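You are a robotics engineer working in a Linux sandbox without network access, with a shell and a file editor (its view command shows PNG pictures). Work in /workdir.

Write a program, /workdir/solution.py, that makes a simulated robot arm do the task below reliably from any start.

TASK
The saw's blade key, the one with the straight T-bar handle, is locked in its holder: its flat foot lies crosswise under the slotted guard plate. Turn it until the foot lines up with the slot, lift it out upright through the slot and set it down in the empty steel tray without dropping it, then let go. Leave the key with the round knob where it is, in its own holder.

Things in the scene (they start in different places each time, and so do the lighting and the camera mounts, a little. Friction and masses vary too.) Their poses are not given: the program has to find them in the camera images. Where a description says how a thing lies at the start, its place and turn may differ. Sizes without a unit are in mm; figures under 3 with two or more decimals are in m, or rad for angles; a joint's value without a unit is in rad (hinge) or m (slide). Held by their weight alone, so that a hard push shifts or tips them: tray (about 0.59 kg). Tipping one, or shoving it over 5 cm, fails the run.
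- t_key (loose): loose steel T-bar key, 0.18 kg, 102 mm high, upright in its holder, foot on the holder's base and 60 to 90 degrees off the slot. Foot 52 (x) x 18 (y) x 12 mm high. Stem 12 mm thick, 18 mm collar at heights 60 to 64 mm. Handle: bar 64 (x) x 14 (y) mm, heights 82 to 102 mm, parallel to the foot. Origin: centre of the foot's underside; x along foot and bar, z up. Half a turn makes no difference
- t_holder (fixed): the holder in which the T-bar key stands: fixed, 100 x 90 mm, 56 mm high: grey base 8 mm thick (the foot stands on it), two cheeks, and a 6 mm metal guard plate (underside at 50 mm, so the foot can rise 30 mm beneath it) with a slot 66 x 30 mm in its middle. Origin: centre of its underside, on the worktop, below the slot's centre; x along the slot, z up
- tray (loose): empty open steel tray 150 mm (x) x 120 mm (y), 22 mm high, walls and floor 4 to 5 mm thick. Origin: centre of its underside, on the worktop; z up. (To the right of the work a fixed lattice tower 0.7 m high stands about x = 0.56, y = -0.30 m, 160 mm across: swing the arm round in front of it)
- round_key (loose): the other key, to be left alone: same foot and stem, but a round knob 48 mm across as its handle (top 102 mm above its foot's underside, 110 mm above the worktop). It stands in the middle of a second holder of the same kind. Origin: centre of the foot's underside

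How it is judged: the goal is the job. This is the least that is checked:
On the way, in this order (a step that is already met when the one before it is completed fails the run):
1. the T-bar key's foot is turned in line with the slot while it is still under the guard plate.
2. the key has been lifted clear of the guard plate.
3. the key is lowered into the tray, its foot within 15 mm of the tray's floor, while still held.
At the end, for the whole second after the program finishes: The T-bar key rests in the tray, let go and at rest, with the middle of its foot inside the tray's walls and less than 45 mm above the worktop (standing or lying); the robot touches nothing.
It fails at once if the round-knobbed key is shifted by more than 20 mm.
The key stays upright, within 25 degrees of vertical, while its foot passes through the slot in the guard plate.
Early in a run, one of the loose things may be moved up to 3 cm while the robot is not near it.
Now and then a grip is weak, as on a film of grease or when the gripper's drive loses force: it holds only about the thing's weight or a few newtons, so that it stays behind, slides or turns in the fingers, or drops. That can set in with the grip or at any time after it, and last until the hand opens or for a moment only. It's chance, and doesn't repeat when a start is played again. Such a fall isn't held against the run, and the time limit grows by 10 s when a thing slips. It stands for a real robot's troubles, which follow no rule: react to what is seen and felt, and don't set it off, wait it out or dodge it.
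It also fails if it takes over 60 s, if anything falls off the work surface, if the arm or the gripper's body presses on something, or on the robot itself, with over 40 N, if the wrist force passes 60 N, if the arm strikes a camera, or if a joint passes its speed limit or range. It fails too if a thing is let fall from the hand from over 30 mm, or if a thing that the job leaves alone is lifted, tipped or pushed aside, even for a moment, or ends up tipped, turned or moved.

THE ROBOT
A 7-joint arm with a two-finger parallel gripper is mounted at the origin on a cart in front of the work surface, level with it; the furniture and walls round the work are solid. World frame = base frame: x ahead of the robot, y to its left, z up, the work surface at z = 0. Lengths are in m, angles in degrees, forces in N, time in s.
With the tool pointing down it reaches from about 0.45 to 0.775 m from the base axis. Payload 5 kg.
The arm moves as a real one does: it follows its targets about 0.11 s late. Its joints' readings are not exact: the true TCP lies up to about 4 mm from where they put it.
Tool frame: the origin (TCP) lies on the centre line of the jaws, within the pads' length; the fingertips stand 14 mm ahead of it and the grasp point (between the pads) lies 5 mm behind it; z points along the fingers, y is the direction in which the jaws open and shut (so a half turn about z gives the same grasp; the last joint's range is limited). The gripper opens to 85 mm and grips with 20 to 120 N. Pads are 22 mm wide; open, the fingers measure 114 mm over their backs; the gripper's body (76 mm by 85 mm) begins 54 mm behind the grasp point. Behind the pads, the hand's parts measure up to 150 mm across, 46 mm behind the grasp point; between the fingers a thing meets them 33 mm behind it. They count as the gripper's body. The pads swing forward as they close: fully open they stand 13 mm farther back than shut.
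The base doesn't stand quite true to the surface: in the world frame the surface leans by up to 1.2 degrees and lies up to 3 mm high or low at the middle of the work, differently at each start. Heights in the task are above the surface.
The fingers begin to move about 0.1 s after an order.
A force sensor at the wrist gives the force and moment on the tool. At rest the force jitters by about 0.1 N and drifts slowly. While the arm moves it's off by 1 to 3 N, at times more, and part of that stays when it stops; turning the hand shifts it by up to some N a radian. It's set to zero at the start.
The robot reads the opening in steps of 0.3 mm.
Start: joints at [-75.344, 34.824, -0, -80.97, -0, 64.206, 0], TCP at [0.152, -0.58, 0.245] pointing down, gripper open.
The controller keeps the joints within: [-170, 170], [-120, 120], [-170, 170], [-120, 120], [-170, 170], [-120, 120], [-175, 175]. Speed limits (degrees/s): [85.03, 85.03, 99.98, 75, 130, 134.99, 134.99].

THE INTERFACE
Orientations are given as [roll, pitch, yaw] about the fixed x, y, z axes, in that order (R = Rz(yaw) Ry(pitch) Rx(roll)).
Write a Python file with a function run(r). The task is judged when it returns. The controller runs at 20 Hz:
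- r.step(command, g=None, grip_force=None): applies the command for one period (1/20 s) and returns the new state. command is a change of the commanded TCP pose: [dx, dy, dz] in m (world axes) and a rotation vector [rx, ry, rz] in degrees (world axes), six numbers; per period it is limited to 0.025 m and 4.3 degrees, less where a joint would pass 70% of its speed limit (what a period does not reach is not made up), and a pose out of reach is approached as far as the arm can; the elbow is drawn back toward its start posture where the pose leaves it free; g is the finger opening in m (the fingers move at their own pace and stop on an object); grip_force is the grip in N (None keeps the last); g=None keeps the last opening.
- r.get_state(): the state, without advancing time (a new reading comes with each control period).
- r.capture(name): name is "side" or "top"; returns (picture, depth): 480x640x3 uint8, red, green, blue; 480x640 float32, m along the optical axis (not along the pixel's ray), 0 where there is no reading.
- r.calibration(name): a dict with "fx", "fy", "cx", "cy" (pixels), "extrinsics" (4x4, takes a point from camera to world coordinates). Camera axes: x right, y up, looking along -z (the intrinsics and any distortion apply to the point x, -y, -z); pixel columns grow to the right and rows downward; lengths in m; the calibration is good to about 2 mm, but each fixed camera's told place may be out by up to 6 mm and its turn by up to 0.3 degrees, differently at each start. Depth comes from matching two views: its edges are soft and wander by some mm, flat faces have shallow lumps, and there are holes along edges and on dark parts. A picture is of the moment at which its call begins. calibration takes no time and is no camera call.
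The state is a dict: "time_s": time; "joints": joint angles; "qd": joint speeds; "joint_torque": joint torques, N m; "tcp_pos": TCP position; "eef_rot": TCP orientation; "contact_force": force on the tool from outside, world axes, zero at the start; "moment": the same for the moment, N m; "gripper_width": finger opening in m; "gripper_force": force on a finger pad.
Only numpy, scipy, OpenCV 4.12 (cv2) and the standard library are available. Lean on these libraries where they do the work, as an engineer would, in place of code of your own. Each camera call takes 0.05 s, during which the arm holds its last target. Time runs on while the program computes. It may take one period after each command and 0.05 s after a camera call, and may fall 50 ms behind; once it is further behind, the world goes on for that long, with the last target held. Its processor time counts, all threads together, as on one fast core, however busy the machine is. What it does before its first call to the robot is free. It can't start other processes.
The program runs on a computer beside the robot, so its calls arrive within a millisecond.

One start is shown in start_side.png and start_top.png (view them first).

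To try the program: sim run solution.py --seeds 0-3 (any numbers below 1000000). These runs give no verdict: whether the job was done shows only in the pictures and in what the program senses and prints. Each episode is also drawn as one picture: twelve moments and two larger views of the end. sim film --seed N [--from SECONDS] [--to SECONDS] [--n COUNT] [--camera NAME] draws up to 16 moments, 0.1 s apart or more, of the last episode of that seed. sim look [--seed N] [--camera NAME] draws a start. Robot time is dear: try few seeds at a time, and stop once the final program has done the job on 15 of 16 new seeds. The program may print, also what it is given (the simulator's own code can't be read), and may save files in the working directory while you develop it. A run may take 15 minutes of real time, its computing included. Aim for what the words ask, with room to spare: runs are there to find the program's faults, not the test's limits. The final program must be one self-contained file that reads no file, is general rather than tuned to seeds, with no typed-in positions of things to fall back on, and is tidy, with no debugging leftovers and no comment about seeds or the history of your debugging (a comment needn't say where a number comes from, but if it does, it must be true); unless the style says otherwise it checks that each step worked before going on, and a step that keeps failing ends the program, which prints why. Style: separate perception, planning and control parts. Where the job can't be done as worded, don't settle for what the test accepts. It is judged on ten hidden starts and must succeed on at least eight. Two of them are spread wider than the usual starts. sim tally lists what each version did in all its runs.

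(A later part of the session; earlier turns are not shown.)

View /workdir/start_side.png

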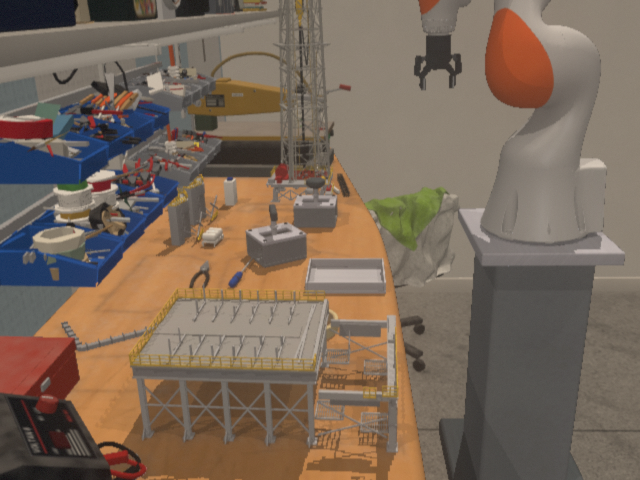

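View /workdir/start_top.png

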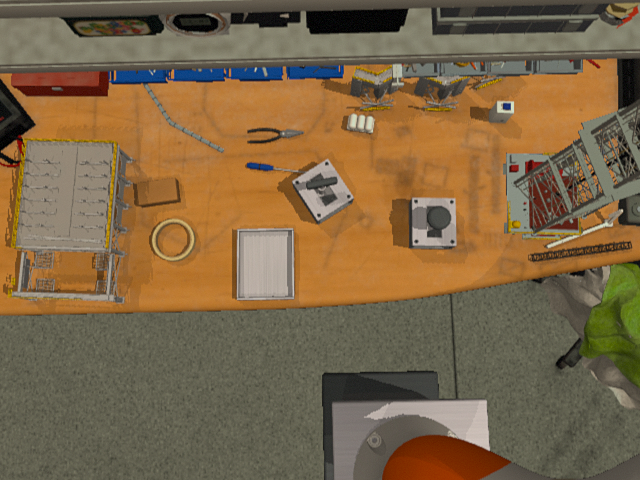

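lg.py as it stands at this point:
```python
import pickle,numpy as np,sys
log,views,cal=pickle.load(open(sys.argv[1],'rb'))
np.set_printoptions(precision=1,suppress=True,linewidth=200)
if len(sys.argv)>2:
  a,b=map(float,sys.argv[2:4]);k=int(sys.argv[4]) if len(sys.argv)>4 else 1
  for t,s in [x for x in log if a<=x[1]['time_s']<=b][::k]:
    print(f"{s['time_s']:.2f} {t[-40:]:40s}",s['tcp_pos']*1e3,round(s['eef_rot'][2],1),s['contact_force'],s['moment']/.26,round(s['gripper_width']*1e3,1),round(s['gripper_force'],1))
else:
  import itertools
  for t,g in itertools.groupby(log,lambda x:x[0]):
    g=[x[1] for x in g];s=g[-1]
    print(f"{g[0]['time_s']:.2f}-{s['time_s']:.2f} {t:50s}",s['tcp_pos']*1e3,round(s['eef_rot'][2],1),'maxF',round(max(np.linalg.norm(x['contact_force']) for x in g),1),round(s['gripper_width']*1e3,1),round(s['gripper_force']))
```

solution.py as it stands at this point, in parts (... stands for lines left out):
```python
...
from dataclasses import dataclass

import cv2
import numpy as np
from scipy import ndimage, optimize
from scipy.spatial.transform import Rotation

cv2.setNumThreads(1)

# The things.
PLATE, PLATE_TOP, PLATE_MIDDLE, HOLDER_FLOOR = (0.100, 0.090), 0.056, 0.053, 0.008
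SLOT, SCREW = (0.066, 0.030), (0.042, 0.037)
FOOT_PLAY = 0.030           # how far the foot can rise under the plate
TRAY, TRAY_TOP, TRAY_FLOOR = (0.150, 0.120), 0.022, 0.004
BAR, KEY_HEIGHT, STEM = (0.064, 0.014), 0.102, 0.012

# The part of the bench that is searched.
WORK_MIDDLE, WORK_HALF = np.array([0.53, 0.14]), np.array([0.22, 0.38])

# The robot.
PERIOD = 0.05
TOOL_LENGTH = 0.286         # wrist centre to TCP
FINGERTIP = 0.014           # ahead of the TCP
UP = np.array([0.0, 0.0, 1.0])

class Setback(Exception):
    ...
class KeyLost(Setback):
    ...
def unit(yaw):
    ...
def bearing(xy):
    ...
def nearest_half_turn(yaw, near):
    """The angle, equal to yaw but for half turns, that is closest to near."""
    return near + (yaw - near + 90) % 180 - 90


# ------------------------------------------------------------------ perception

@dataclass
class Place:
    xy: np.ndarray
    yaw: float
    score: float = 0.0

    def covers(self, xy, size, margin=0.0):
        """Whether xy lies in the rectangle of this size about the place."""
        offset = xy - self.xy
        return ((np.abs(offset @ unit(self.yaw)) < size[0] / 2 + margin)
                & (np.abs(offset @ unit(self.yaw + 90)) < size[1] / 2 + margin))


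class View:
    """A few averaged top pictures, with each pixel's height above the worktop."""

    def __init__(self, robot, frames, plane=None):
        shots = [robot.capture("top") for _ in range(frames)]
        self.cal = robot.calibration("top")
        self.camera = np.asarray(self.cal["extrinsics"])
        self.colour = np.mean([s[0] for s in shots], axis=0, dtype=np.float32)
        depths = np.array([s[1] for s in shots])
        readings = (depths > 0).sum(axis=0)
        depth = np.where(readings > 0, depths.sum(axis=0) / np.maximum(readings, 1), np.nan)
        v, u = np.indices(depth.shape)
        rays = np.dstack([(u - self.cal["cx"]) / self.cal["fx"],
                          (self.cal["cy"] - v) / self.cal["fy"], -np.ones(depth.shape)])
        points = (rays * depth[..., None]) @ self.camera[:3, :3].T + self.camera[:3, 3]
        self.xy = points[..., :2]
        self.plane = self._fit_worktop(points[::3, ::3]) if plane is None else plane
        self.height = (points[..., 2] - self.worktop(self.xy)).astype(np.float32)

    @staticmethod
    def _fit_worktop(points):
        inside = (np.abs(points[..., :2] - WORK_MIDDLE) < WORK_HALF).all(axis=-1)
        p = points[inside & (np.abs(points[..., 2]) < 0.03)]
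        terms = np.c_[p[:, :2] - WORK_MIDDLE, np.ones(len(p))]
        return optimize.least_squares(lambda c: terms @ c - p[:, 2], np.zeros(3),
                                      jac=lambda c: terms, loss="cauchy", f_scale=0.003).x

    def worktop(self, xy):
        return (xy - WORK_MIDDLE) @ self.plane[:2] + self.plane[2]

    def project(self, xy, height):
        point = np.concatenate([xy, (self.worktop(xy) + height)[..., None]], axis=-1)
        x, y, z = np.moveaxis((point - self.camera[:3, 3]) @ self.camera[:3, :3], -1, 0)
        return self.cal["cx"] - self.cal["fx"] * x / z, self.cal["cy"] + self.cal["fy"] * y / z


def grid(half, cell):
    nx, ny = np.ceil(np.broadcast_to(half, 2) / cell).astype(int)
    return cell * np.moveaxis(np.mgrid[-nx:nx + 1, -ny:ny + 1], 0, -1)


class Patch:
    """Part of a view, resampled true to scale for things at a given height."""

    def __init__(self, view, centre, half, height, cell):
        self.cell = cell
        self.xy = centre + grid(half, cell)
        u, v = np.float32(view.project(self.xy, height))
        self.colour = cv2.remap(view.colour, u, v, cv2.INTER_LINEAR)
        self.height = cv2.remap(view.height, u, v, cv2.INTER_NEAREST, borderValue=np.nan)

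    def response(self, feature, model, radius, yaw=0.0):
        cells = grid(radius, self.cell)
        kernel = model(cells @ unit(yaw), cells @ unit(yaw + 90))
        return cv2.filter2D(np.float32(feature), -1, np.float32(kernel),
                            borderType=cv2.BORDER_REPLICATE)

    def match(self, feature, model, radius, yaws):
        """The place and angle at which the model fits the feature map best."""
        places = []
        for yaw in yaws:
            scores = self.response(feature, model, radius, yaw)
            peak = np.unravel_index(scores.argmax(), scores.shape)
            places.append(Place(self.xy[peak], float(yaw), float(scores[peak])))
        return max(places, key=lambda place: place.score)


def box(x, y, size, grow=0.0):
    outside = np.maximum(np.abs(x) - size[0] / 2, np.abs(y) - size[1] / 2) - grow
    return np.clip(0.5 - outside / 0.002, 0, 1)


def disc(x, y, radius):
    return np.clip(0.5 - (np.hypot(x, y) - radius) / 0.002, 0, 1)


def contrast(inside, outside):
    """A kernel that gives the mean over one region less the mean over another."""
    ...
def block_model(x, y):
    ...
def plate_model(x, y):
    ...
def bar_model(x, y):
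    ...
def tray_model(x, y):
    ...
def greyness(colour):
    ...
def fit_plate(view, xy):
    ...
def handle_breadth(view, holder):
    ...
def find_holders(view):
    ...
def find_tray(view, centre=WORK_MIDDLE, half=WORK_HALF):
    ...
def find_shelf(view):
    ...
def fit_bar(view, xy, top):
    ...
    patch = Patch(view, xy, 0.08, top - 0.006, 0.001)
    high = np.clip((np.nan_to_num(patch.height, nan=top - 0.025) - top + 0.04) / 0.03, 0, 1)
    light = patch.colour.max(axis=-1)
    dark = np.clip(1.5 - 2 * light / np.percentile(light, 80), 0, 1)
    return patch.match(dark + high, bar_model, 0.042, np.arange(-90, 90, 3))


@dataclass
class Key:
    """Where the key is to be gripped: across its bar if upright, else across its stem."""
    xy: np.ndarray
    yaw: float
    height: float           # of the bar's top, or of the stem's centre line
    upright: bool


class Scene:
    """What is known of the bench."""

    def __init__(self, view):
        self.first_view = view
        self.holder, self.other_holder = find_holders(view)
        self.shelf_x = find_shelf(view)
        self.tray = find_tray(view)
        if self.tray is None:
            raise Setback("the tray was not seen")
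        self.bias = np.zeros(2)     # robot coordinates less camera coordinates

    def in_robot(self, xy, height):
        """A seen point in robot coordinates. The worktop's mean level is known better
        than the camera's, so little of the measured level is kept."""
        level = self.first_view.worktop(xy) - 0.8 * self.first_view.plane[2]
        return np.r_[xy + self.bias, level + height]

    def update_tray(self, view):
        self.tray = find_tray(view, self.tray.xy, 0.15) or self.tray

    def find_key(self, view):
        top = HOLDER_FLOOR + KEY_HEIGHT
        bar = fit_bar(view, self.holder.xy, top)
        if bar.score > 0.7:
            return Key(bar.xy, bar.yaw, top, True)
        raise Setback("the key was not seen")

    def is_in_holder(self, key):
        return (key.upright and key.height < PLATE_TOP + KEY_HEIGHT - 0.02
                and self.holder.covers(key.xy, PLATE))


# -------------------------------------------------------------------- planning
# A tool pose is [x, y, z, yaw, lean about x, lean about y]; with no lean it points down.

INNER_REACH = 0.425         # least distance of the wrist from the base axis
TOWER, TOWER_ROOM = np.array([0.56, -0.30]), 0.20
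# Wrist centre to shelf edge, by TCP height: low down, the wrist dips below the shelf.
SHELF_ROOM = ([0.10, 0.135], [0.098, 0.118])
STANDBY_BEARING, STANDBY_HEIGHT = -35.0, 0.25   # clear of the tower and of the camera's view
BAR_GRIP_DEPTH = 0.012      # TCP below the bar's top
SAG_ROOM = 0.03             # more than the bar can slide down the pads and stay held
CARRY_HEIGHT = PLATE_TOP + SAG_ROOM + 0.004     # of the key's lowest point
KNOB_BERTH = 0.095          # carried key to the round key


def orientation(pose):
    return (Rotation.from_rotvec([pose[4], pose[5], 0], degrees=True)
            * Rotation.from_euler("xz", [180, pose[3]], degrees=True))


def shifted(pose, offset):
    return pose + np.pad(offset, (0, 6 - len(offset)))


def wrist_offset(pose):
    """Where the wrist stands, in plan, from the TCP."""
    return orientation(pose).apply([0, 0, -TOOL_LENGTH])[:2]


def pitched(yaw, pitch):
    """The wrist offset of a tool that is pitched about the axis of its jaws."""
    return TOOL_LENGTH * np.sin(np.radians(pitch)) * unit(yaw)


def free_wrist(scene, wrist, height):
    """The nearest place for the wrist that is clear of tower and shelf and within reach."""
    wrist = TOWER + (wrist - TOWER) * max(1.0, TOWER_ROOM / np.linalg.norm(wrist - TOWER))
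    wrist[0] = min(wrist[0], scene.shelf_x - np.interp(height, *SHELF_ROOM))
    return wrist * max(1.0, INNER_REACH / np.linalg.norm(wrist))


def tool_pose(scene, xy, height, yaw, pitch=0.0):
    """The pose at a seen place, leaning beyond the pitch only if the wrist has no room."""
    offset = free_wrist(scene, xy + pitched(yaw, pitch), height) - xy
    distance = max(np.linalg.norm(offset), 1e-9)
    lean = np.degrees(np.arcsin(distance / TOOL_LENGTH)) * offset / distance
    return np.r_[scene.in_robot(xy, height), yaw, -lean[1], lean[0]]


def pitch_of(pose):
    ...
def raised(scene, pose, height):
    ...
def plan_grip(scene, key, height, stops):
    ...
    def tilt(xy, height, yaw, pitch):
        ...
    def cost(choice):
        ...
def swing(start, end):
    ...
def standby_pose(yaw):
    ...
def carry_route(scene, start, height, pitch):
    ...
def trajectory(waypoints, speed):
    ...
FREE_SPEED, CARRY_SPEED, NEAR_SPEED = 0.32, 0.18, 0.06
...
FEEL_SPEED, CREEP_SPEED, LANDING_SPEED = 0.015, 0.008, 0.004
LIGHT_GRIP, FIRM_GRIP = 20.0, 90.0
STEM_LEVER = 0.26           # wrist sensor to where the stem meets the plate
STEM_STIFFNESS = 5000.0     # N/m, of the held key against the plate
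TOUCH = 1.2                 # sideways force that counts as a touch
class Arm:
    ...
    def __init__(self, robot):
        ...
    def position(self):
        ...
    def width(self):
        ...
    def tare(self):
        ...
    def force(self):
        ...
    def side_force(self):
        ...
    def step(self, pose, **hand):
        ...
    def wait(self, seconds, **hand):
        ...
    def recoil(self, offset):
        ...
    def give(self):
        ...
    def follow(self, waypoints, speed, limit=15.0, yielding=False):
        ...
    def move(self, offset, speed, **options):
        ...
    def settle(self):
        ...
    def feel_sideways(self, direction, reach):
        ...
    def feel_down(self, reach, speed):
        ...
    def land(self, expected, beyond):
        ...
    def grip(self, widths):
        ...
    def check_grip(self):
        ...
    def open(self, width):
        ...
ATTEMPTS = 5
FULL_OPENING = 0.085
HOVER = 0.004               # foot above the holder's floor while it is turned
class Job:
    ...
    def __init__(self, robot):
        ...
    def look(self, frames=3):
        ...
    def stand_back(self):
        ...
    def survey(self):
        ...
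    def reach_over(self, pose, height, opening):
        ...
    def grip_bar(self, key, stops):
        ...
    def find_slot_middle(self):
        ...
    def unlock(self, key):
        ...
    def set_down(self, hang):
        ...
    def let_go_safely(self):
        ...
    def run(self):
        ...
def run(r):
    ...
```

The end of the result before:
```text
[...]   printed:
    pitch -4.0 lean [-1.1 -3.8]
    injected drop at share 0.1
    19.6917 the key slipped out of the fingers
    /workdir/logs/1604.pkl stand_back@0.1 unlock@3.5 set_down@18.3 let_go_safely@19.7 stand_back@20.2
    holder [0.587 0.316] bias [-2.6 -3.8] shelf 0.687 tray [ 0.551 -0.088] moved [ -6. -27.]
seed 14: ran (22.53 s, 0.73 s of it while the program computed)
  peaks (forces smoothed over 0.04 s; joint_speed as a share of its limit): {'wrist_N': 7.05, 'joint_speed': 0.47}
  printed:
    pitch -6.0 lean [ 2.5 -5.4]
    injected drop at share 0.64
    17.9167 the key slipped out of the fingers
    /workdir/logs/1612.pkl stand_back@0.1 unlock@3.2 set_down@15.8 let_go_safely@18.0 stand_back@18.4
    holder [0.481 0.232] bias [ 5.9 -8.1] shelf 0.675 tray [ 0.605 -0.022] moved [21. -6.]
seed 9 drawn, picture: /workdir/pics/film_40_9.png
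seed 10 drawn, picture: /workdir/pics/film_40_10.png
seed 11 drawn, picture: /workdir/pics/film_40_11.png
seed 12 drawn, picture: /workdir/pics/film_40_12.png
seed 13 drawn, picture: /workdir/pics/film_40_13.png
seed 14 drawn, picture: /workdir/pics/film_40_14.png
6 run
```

```bash
cd /workdir; python3 lg.py logs/1570.pkl 6.8 8.4;python3 lg.py logs/1570.pkl 8.4 11.5 3; cat > v4.py <<'E'
from solution import *
import pickle,sys
class Fake:
    def __init__(s,shots,cal): s.shots=shots; s.i=-1; s.cal=cal
    def capture(s,n): s.i+=1; return s.shots[s.i][1]
    def calibration(s,n): return s.cal
def load(n,k=6):
    log,views,cal=pickle.load(open('logs/%s.pkl'%n,'rb'))
    v0=View(Fake(views[:3],cal),3);sc=Scene(v0);v=View(Fake(views[-k:],cal),k,v0.plane);sc.update_tray(v);return sc,v
if __name__=='__main__':
  o=[]
  for n in sys.argv[1:]:
    sc,v=load(n)
    z=cv2.applyColorMap(np.clip((np.nan_to_num(v.height)+.01)/.13*255,0,255).astype('u1'),cv2.COLORMAP_TURBO); z[np.isnan(v.height)]=0
    o.append(np.hstack([cv2.resize(a[130:310,170:510],None,fx=2.4,fy=2.4,interpolation=cv2.INTER_NEAREST) for a in(v.colour.astype('u1')[...,::-1],z)]))
  cv2.imwrite('a.png',np.vstack(o))
E
python3 v4.py 1571 1568 1569 1604 1612
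```

View /workdir/a.png

```text
6.80 unlock/grip_bar/wait                     [553.  -14.1  97.8] -63.0 [ 0.2 -0.  -0.2] [0.1 0.  0. ] 85.0 0.0
6.85 unlock/grip_bar/grip                     [553.  -14.1  97.7] -63.0 [0.1 0.1 0. ] [ 0.1  0.  -0. ] 85.0 0.0
6.90 unlock/grip_bar/grip                     [553.  -14.   97.7] -63.0 [ 0.1 -0.1  0. ] [0.1 0.  0. ] 85.0 0.0
6.95 unlock/grip_bar/grip                     [553.  -14.   97.6] -63.0 [ 0.1  0.1 -0. ] [0. 0. 0.] 79.5 0.0
7.00 unlock/grip_bar/grip                     [553.  -14.1  97.7] -63.0 [ 0.2  0.1 -0. ] [ 0.1  0.  -0. ] 72.9 0.0
7.05 unlock/grip_bar/grip                     [553.  -14.   97.7] -63.0 [0.  0.1 0. ] [ 0.1  0.  -0. ] 65.7 0.0
7.10 unlock/grip_bar/grip                     [553.  -14.1  97.7] -63.0 [-0.  -0.1  0. ] [ 0.1  0.  -0. ] 58.5 0.0
7.15 unlock/grip_bar/grip                     [553.  -14.   97.6] -63.0 [ 0.2  0.1 -0. ] [0.1 0.  0. ] 51.1 0.0
7.20 unlock/grip_bar/grip                     [553.  -14.   97.7] -63.0 [0.1 0.  0. ] [ 0.1  0.  -0. ] 43.3 0.0
7.25 unlock/grip_bar/grip                     [553.  -14.1  97.7] -63.0 [0.1 0.2 0.1] [0.1 0.  0. ] 35.6 0.0
7.30 unlock/grip_bar/grip                     [553.  -14.1  97.6] -63.0 [ 0.  -0.  -0.1] [ 0.1  0.  -0. ] 27.8 0.0
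7.35 unlock/grip_bar/grip                     [553.  -14.   97.7] -63.0 [0.2 0.1 0. ] [ 0. -0. -0.] 19.8 0.0
7.40 unlock/grip_bar/grip                     [553.1 -14.   97.7] -63.0 [ 0.6  0.4 -0.7] [-0.1 -0.1 -0. ] 13.8 20.3
7.45 unlock/grip_bar/grip                     [553.  -14.   97.7] -63.0 [-0.1 -0.1  1.6] [-0.2  0.5 -0. ] 13.8 20.3
7.50 unlock/grip_bar/grip                     [553.  -14.1  97.7] -63.0 [-0.2 -0.1  1.9] [-0.1  0.5 -0. ] 13.8 20.3
7.55 unlock/grip_bar/grip                     [553.  -14.1  97.7] -63.0 [-0.4 -0.1  1.9] [-0.1  0.5 -0. ] 13.8 20.3
7.60 unlock/grip_bar/grip/wait                [553.2 -14.   97.9] -63.0 [ 0.1 -0.3  5.1] [-0.1  0.4 -0. ] 12.3 88.8
7.65 unlock/grip_bar/grip/wait                [553.2 -14.   97.9] -63.0 [ 1.3  0.1 -0.2] [ 0.2 -0.5  0. ] 12.9 67.9
7.70 unlock/grip_bar/grip/wait                [553.  -14.   97.7] -63.0 [-0.  -0.1  0.1] [ 0. -0.  0.] 13.8 14.0
7.75 unlock/grip_bar/grip/wait                [553.  -14.   97.7] -63.0 [ 0.1 -0.1  0.7] [0. 0. 0.] 13.8 10.1
7.80 unlock/move/follow                       [553.  -14.1  97.7] -63.0 [ 0.3 -0.  -1. ] [ 0.1 -0.2  0. ] 13.8 9.4
7.85 unlock/move/follow                       [552.9 -14.   98.1] -63.0 [ 0.3  0.  -1.3] [ 0.1 -0.1 -0. ] 13.8 9.3
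7.90 unlock/move/follow                       [553. -14.  99.] -63.0 [-0.2 -0.2 -1.2] [ 0.1 -0.1  0. ] 13.8 9.0
7.95 unlock/move/follow                       [552.9 -14.  100. ] -63.0 [-0.2  0.3 -0.4] [0.1 0.  0. ] 13.8 8.6
8.00 let_go_safely/land/wait                  [553.  -14.1 101. ] -63.0 [-0.1  0.  -0. ] [0.  0.1 0. ] 13.8 8.4
8.05 let_go_safely/land/wait                  [553.  -14.1 101.4] -63.0 [-0.2 -0.3 -0.6] [ 0.   0.1 -0. ] 13.8 8.2
8.10 let_go_safely/land/wait                  [553.  -14.1 101.6] -63.0 [ 0.1 -0.  -0.6] [ 0.   0.1 -0. ] 13.8 8.2
8.15 let_go_safely/land/wait                  [553.  -14.  101.6] -63.0 [ 0.1 -0.1 -0.6] [ 0.1  0.  -0. ] 13.8 8.2
8.20 let_go_safely/land/feel_down             [553.  -14.1 101.6] -63.0 [ 0.2 -0.1 -0.5] [0. 0. 0.] 13.8 8.2
8.25 let_go_safely/land/feel_down             [553.  -14.1 101.6] -63.0 [-0.1 -0.1  0.9] [0.  0.1 0. ] 13.8 8.4
8.30 let_go_safely/land/feel_down             [553.  -14.  101.5] -63.0 [-0.  -0.2  0.9] [ 0.1  0.1 -0. ] 13.8 8.4
8.35 let_go_safely/land/feel_down             [553.  -14.1 101.2] -63.0 [ 0.  -0.2  0.8] [ 0.   0.1 -0. ] 13.8 8.5
8.40 let_go_safely/land/feel_down             [553.  -14.1 101.1] -63.0 [-0.  -0.2  0.9] [0.  0.1 0. ] 13.8 9.1
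8.40 let_go_safely/land/feel_down             [553.  -14.1 101.1] -63.0 [-0.  -0.2  0.9] [0.  0.1 0. ] 13.8 9.1
8.55 let_go_safely/land/feel_down             [553.  -14.1 100.5] -63.0 [ 0.1 -0.2  1. ] [0.  0.1 0. ] 13.8 9.4
8.70 let_go_safely/land/feel_down             [553.  -14.   99.8] -63.0 [ 0.  -0.1  1. ] [ 0.   0.1 -0. ] 13.8 9.5
8.85 let_go_safely/land/feel_down             [553.  -14.   99.3] -63.0 [-0.2 -0.2  1.2] [ 0.   0.1 -0. ] 13.8 9.8
9.00 let_go_safely/land/feel_down             [553.  -14.   98.7] -63.0 [ 0.1 -0.2  1.1] [ 0.   0.1 -0. ] 13.8 10.0
9.15 let_go_safely/land/feel_down             [553.  -14.   98.1] -63.0 [ 0.  -0.3  1.1] [ 0.   0.1 -0. ] 13.8 10.2
9.30 let_go_safely/land/feel_down             [553.1 -14.1  97.5] -63.0 [-0.1 -0.1  1.2] [0.  0.1 0. ] 13.8 10.4
9.45 let_go_safely/land/feel_down             [553.1 -14.   96.9] -63.0 [0.  0.  1.3] [0.  0.1 0. ] 13.8 10.6
9.60 let_go_safely/land/feel_down             [553.  -14.   96.3] -63.0 [-0.   0.   1.1] [ 0.   0.1 -0. ] 13.8 9.4
9.75 let_go_safely/land/feel_down             [553.1 -14.1  95.6] -63.0 [-0.2  0.1  1.2] [ 0.   0.1 -0. ] 13.8 9.4
9.90 let_go_safely/land/feel_down             [553.  -14.1  94.5] -63.0 [-0.2 -0.2  1.1] [ 0.   0.1 -0. ] 13.8 9.4
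10.05 let_go_safely/land/feel_down             [553.  -14.   93.3] -63.0 [-0.1 -0.1  1.1] [0. 0. 0.] 13.8 9.4
10.20 let_go_safely/land/feel_down             [553.  -14.1  92.1] -63.0 [-0.  -0.1  1.1] [ 0.  0. -0.] 13.8 9.4
10.35 let_go_safely/land/feel_down             [553.  -14.1  90.9] -63.0 [ 0.2 -0.1  1.1] [0. 0. 0.] 13.8 9.4
10.50 let_go_safely/land/feel_down             [553.  -14.   89.7] -63.0 [0.3 0.1 1. ] [0. 0. 0.] 13.8 9.4
10.65 let_go_safely/land/feel_down             [553.  -14.   88.5] -63.0 [-0.   0.   1.1] [0. 0. 0.] 13.8 9.4
10.80 let_go_safely/land/feel_down             [553.1 -14.1  87.3] -63.0 [-0.  -0.1  1. ] [ 0.  0. -0.] 13.8 9.4
10.95 let_go_safely/land/feel_down             [553.1 -14.1  86.2] -63.0 [-1.3 -0.1 12.1] [-0.2  1.1 -0. ] 14.1 12.1
11.10 let_go_safely/open                       [553.1 -14.1  86.9] -63.0 [-0.1 -0.3  0.7] [-0.1  0.2 -0. ] 14.1 1.5
11.25 let_go_safely/open/wait                  [553.1 -14.1  86.5] -63.0 [ 0.1 -0.2  0.1] [ 0.  0. -0.] 27.3 0.0
11.40 let_go_safely/open/wait                  [553.  -14.1  86.4] -63.0 [ 0.2 -0.1  0.2] [ 0.1 -0.   0. ] 49.1 0.0
```

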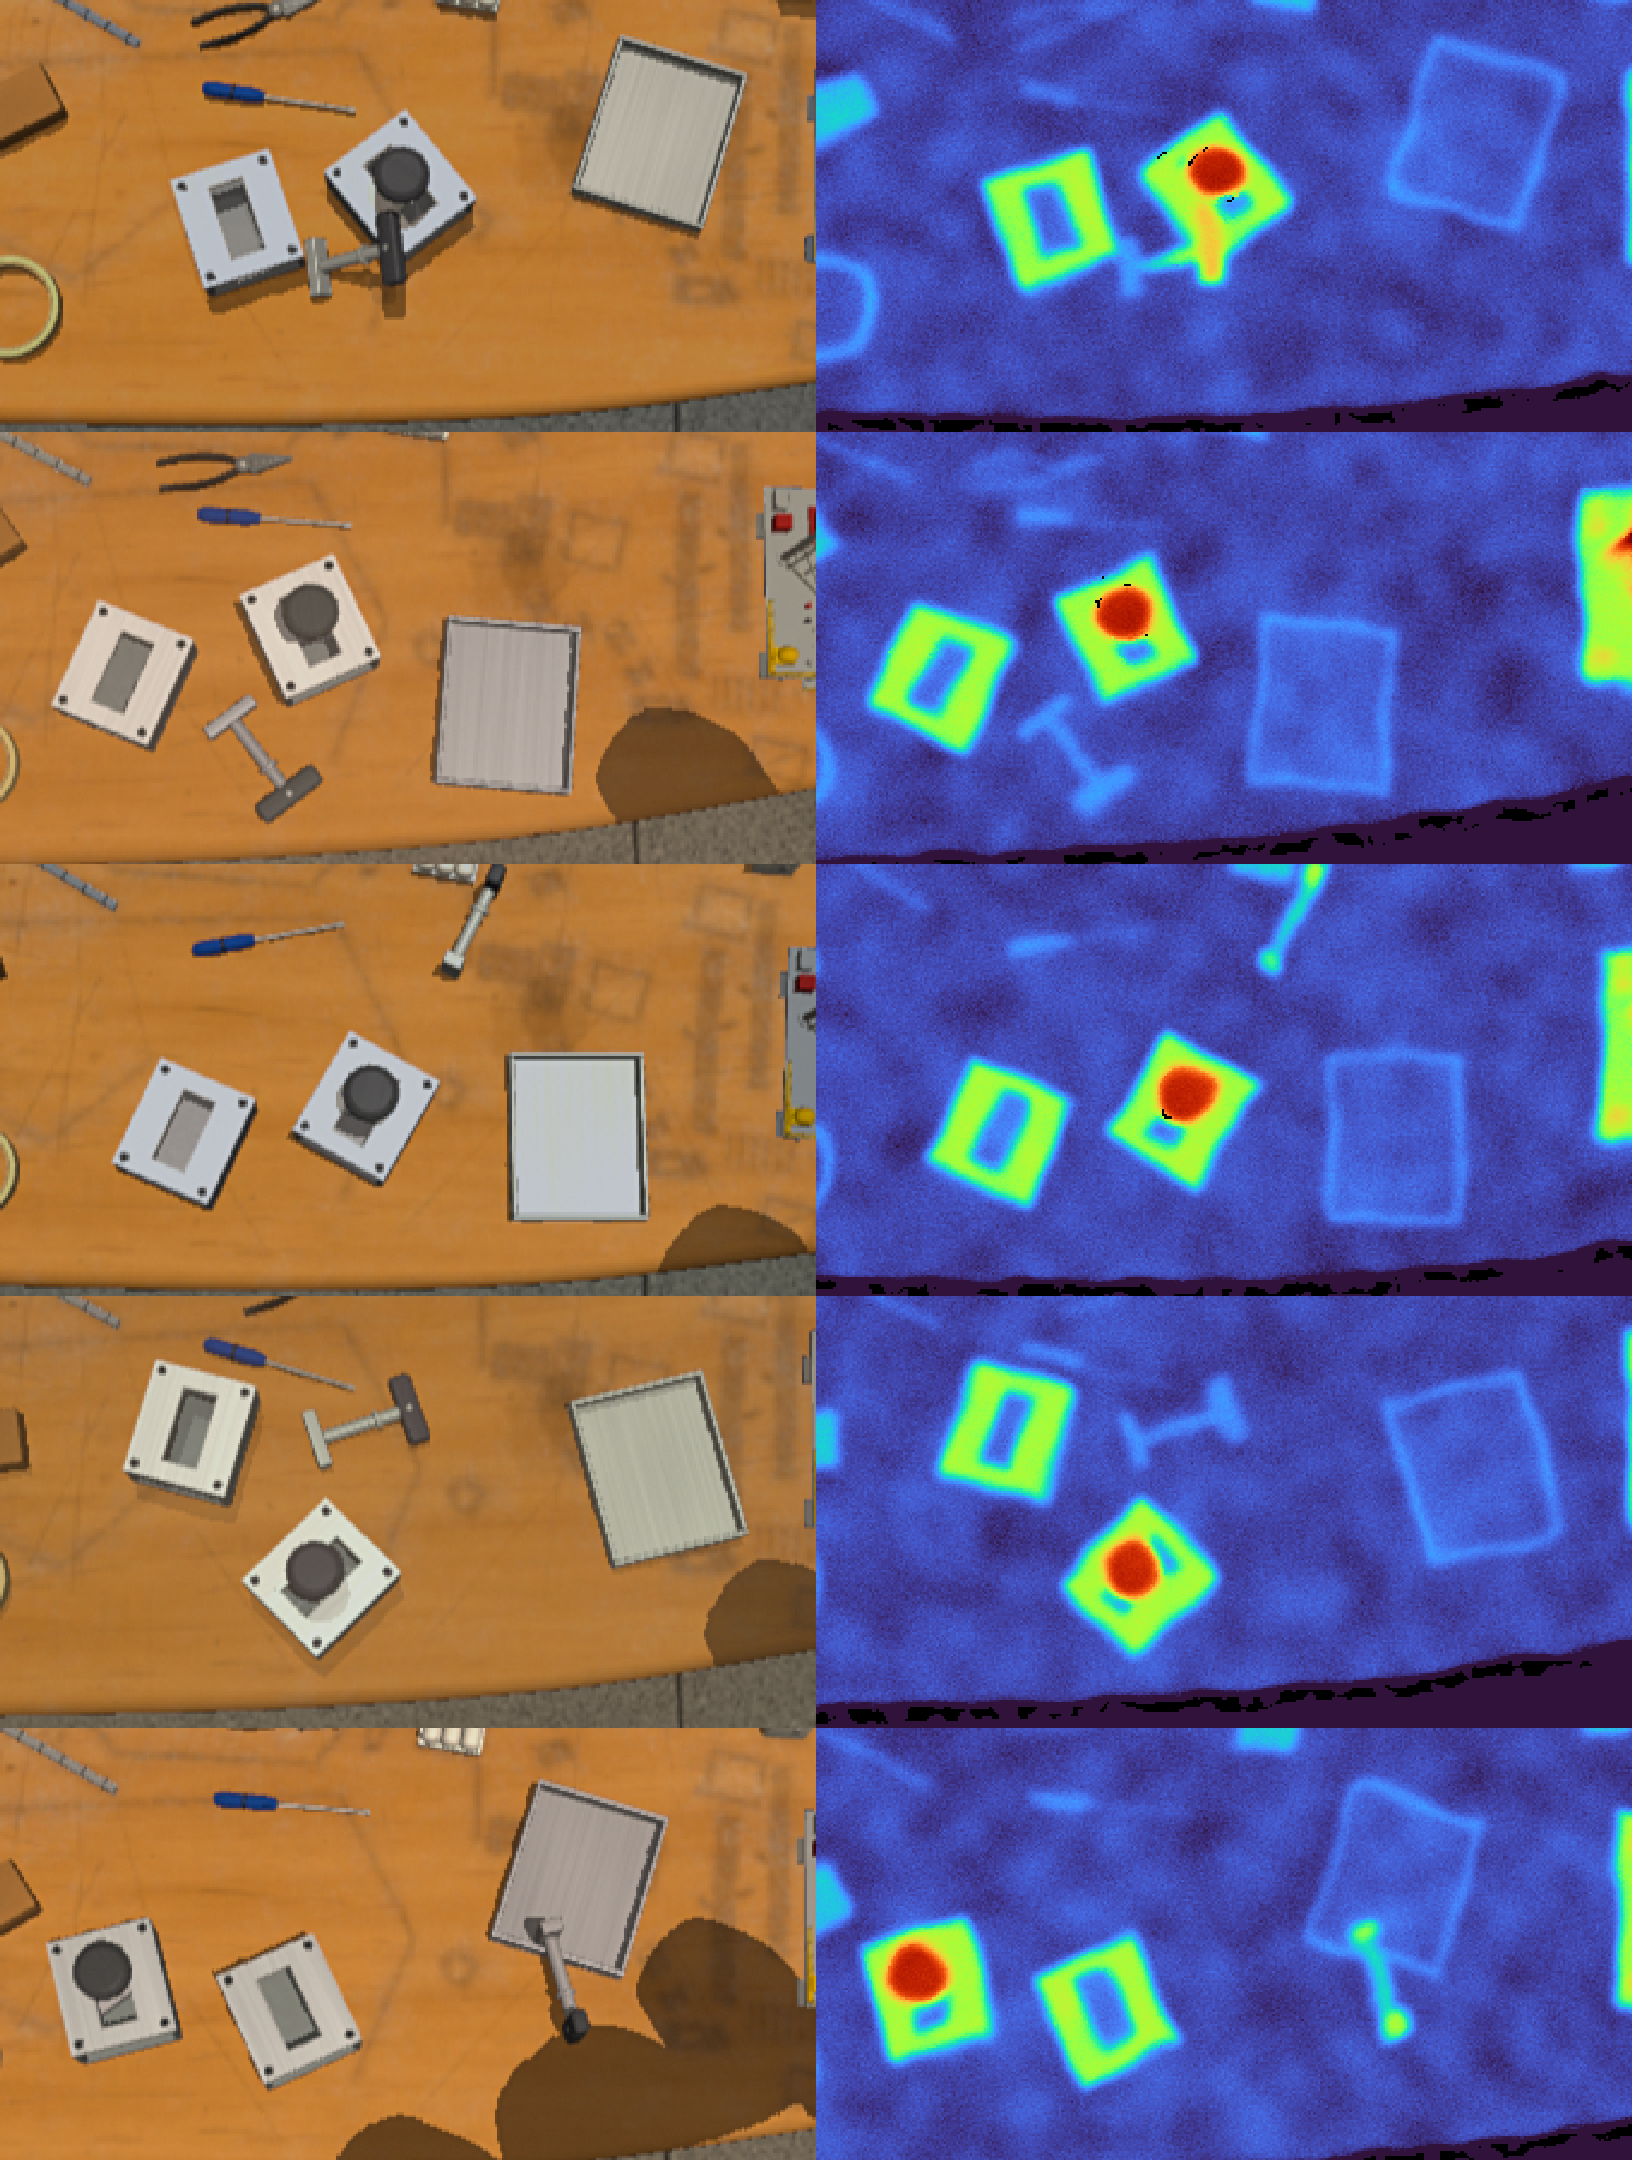

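```bash
cd /workdir; python3 - <<'E'
s=open('solution.py').read()
def rep(a,b):
    global s
    assert s.count(a)==1,a
    s=s.replace(a,b)
def between(a,b,new):
    global s
    i=s.index(a);j=s.index(b,i);s=s[:i]+new+s[j:]
rep('''BAR, KEY_HEIGHT, STEM = (0.064, 0.014), 0.102, 0.012
''','''BAR, KEY_HEIGHT, STEM = (0.064, 0.014), 0.102, 0.012
# The key as three boxes (foot, stem, bar): their centres and half sizes in its own frame.
KEY_CENTRES = np.array([[0, 0, 0.006], [0, 0, 0.047], [0, 0, 0.092]])
KEY_HALVES = np.array([[0.026, 0.009, 0.006], [0.006, 0.006, 0.035], [0.032, 0.007, 0.010]])
''')
between('@dataclass\nclass Key:','class Scene:','''@dataclass
class Key:
    """The key's pose, in camera coordinates with heights above the worktop."""
    foot: np.ndarray
    rotation: Rotation

    @classmethod
    def standing(cls, bar, floor):
        return cls(np.r_[bar.xy, floor], Rotation.from_euler("z", bar.yaw, degrees=True))

    def point(self, local):
        return self.foot + self.rotation.apply(local)

    @property
    def axis(self):
        return self.rotation.apply(UP)

    @property
    def bar_direction(self):
        return self.rotation.apply([1, 0, 0])

    @property
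    def top(self):
        return self.point(KEY_HEIGHT * UP)

    @property
    def upright(self):
        return self.axis[2] > np.cos(np.radians(28))

    @property
    def on_edge(self):
        return abs(self.bar_direction[2]) > 0.6 and self.axis[2] < 0.5


def fit_key(view, points):
    """The key's pose, whichever way up, that has these points on its surface and leaves
    no part of it in space that is seen to be empty. None if no pose fits."""
    # Points on the centre lines of foot, stem and bar, in that order.
    spine = np.concatenate([centre + np.outer(np.linspace(-0.85, 0.85, 5), half * (half > 0.02))
                            for centre, half in zip(KEY_CENTRES, KEY_HALVES)])
    ceiling = ndimage.maximum_filter(np.nan_to_num(view.height, nan=0.06), 3)
    light = view.colour.mean(axis=-1)
    middle = KEY_HEIGHT / 2 * UP

    def pose(params):
        rotation = Rotation.from_rotvec(params[3:] / 0.05)
        return Key(params[:3] - rotation.apply(middle), rotation)

    def sample(image, where):
        u, v = view.project(where[:, :2], where[:, 2])
        return ndimage.map_coordinates(image, [v, u], order=1, mode="nearest")

    def residuals(params):
        key = pose(params)
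        local = (points - key.foot) @ key.rotation.as_matrix()
        beyond = np.abs(local[:, None] - KEY_CENTRES) - KEY_HALVES
        distance = np.linalg.norm(np.maximum(beyond, 0), axis=-1) + np.minimum(beyond.max(-1), 0)
        line = key.point(spine)
        astray = np.maximum(line[:, 2] - sample(ceiling, line), 0) + np.maximum(0.005 - line[:, 2], 0)
        return np.r_[distance.min(axis=1), 2 * astray]

    centre = points.mean(axis=0)
    longest = np.linalg.svd(points - centre, full_matrices=False)[2][0]
    heading = bearing(longest)
    summit = points[points[:, 2] > points[:, 2].max() - 0.015].mean(axis=0)
    starts = [(summit - middle, Rotation.from_euler("z", heading, degrees=True))]
    for axis in (longest, -longest, np.r_[unit(heading + 90), 0], np.r_[unit(heading - 90), 0]):
        for roll in (0, 90):
            angles = [roll, np.degrees(np.arccos(axis[2])), bearing(axis)]
            starts.append((centre - 0.005 * UP, Rotation.from_euler("zyz", angles, degrees=True)))
    fits = []
    for position, rotation in starts:
        fit = optimize.least_squares(residuals, np.r_[position, 0.05 * rotation.as_rotvec()],
                                     loss="soft_l1", f_scale=0.003, x_scale=0.01, max_nfev=15)
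        key = pose(fit.x)
        # The bar is the darker end.
        shades = sample(light, key.point(spine))
        reversed_ends = not key.upright and shades[-5:].mean() > shades[:5].mean()
        fits.append((np.sqrt(2 * fit.cost / len(points)) + 0.003 * reversed_ends, key))
    misfit, key = min(fits, key=lambda fit: fit[0])
    DEBUG and print(sorted(round(f[0]*1e3,1) for f in fits), len(points))
    return key if misfit < 0.005 else None


''')
between('    def find_key(self','# -------------------------------------------------------------------- planning','''    def bare_height(self, view):
        """For each pixel, the greatest height it could show without the key."""
        first = self.first_view
        clutter = ndimage.median_filter(np.nan_to_num(first.height), 3)
        clutter[(clutter < 0.009) | self.first_tray.covers(first.xy, TRAY, 0.012)
                | self.holder.covers(first.xy, PLATE, 0.012)] = 0
        bare = ndimage.maximum_filter(clutter, 5)
        bare[self.tray.covers(view.xy, TRAY, 0.008)] = TRAY_TOP - 0.004
        bare[self.tray.covers(view.xy, TRAY, -0.013)] = TRAY_FLOOR
        bare[self.holder.covers(view.xy, PLATE, 0.008)] = PLATE_TOP
        return bare

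    def key_points(self, view):
        """Points on the upper surface of what stands out newly from the bench."""
        height = ndimage.median_filter(np.nan_to_num(view.height), 3)
        rise = height - self.bare_height(view)
        new = ((rise > 0.006) & (greyness(view.colour) > 0.5)
               & (ndimage.maximum_filter(height, 15) < 0.19)
               & (np.abs(view.xy - WORK_MIDDLE) < WORK_HALF).all(axis=-1))
        new = ndimage.binary_opening(new, np.ones((2, 2)))
        labels, count = ndimage.label(ndimage.binary_dilation(new, iterations=5))
        if count == 0:
            return np.empty((0, 3))
        largest = 1 + np.argmax(ndimage.sum_labels(rise * new, labels, np.arange(1, count + 1)))
        # Depth edges are soft: leave out the ramps that run down from them.
        crest = new & (labels == largest) & (height > ndimage.maximum_filter(height, 5) - 0.007)
        return np.c_[view.xy[crest], height[crest]]

    def find_locked_key(self, view):
        """The key as it stands in its holder, or None."""
        bar = fit_bar(view, self.holder.xy, HOLDER_FLOOR + KEY_HEIGHT)
        return Key.standing(bar, HOLDER_FLOOR) if bar.score > 0.7 else None

    def find_key(self, view):
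        """The key, wherever and however it lies, or None."""
        points = self.key_points(view)
        if len(points) < 25:
            return None
        key = fit_key(view, points[::1 + len(points) // 200])
        if key is None or not key.upright:
            return key
        floor = TRAY_FLOOR if self.tray.covers(key.foot[:2], TRAY) else 0.0
        if self.holder.covers(key.foot[:2], PLATE):
            floor = HOLDER_FLOOR if key.foot[2] < PLATE_TOP / 2 else PLATE_TOP
        bar = fit_bar(view, key.top[:2], floor + KEY_HEIGHT)
        return Key.standing(bar, floor) if bar.score > 0.7 else key

    def in_holder(self, key):
        return self.holder.covers(key.foot[:2], PLATE) and key.foot[2] < PLATE_TOP / 2

    def in_tray(self, key):
        return self.tray.covers(key.foot[:2], TRAY, -0.008) and key.foot[2] < 0.04


''')
rep("        self.tray = find_tray(view)\n","        self.tray = self.first_tray = find_tray(view)\n")
rep("cv2.setNumThreads(1)\n","cv2.setNumThreads(1)\nDEBUG=0\n")
open('solution.py','w').write(s)
E
cat > v5.py <<'E'
import solution;solution.DEBUG=1
from v4 import *
import time,itertools
def draw(v,k):
    im=cv2.resize(v.colour.astype('u1')[...,::-1],None,fx=4,fy=4,interpolation=cv2.INTER_CUBIC)
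    if k is None: return cv2.resize(im,(400,400))
    for c,h,col in zip(KEY_CENTRES,KEY_HALVES,((255,0,0),(0,255,0),(0,0,255))):
        sg=np.array(list(itertools.product((-1,1),repeat=3)));P=k.point(c+sg*h);u,w=v.project(P[:,:2],P[:,2]);q=((np.c_[u,w]+.5)*4).astype(int)
        for i in range(8):
            for j in range(i):
                if (sg[i]!=sg[j]).sum()==1: cv2.line(im,tuple(map(int,q[i])),tuple(map(int,q[j])),col,1)
    P=k.point([[0,0,.05]]);u,w=v.project(P[:,:2],P[:,2]);u=int(u[0]*4);w=int(w[0]*4)
    return im[w-200:w+200,u-200:u+200]
if __name__=='__main__':
  o=[]
  for n in sys.argv[1:]:
    sc,v=load(n,3 if n=='1367' else 6);t=time.process_time();k=sc.find_key(v)
    print(n,round(time.process_time()-t,2),k and (k.foot.round(3),k.axis.round(2),k.bar_direction.round(2),k.upright,k.on_edge,sc.in_tray(k),sc.in_holder(k)))
    o.append(draw(v,k))
  o+=[o[0]*0]*(-len(o)%4)
  cv2.imwrite('a.png',np.vstack([np.hstack(o[i:i+4]) for i in range(0,len(o),4)]))
E
python3 v5.py 1571 1568 1569 1604 1612 1570 1511 1367
```

View /workdir/a.png

```text
[np.float64(1.3), np.float64(1.3), np.float64(2.8), np.float64(5.0), np.float64(5.1), np.float64(5.1), np.float64(7.8), np.float64(10.9), np.float64(12.5)] 145
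1571 0.25 (array([0.493, 0.224, 0.003]), array([ 0.13, -0.74,  0.66]), array([ 0.99,  0.15, -0.02]), np.False_, np.False_, np.False_, np.False_)
[np.float64(1.5), np.float64(1.5), np.float64(2.3), np.float64(4.5), np.float64(4.5), np.float64(7.2), np.float64(9.8), np.float64(9.9), np.float64(10.5)] 188
1568 0.26 (array([0.477, 0.266, 0.005]), array([-0.79, -0.62,  0.03]), array([ 0.61, -0.79, -0.03]), np.False_, np.False_, np.False_, np.False_)
[np.float64(2.4), np.float64(5.0), np.float64(5.0), np.float64(5.3), np.float64(5.4), np.float64(7.1), np.float64(8.1), np.float64(8.1), np.float64(8.6)] 157
1569 0.27 (array([0.631, 0.078, 0.021]), array([ 0.93, -0.33,  0.17]), array([ 0.18, -0.01, -0.98]), np.False_, np.True_, np.False_, np.False_)
[np.float64(1.4), np.float64(2.2), np.float64(4.6), np.float64(5.3), np.float64(5.4), np.float64(6.8), np.float64(8.3), np.float64(9.1), np.float64(9.7)] 177
1604 0.27 (array([0.58 , 0.213, 0.004]), array([ 0.33, -0.95,  0.01]), array([0.95, 0.33, 0.02]), np.False_, np.False_, np.False_, np.False_)
[np.float64(2.3), np.float64(2.4), np.float64(5.2), np.float64(5.3), np.float64(6.2), np.float64(8.0), np.float64(8.0), np.float64(8.3), np.float64(8.4)] 192
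1612 0.25 (array([0.558, 0.013, 0.022]), array([-0.96, -0.25,  0.1 ]), array([-0.17,  0.28, -0.95]), np.False_, np.True_, np.True_, np.False_)
[np.float64(1.1), np.float64(1.1), np.float64(4.7), np.float64(5.3), np.float64(7.9), np.float64(8.0), np.float64(9.6), np.float64(10.9), np.float64(11.8)] 123
1570 0.41 (array([ 0.546, -0.016,  0.008]), array([0., 0., 1.]), array([ 0.45, -0.89,  0.  ]), np.True_, np.False_, np.False_, np.True_)
[np.float64(1.9), np.float64(2.0), np.float64(2.6), np.float64(3.1), np.float64(3.2), np.float64(4.4), np.float64(5.3), np.float64(7.6), np.float64(10.2)] 105
1511 0.38 (array([0.478, 0.335, 0.004]), array([0., 0., 1.]), array([ 0.99, -0.16,  0.  ]), np.True_, np.False_, np.True_, np.False_)
[np.float64(2.8), np.float64(2.8), np.float64(3.6), np.float64(5.1), np.float64(5.9), np.float64(9.8), np.float64(10.5), np.float64(10.7), np.float64(12.7)] 106
1367 0.35 (array([0.443, 0.213, 0.004]), array([0., 0., 1.]), array([0.97, 0.26, 0.  ]), np.True_, np.False_, np.True_, np.False_)
```

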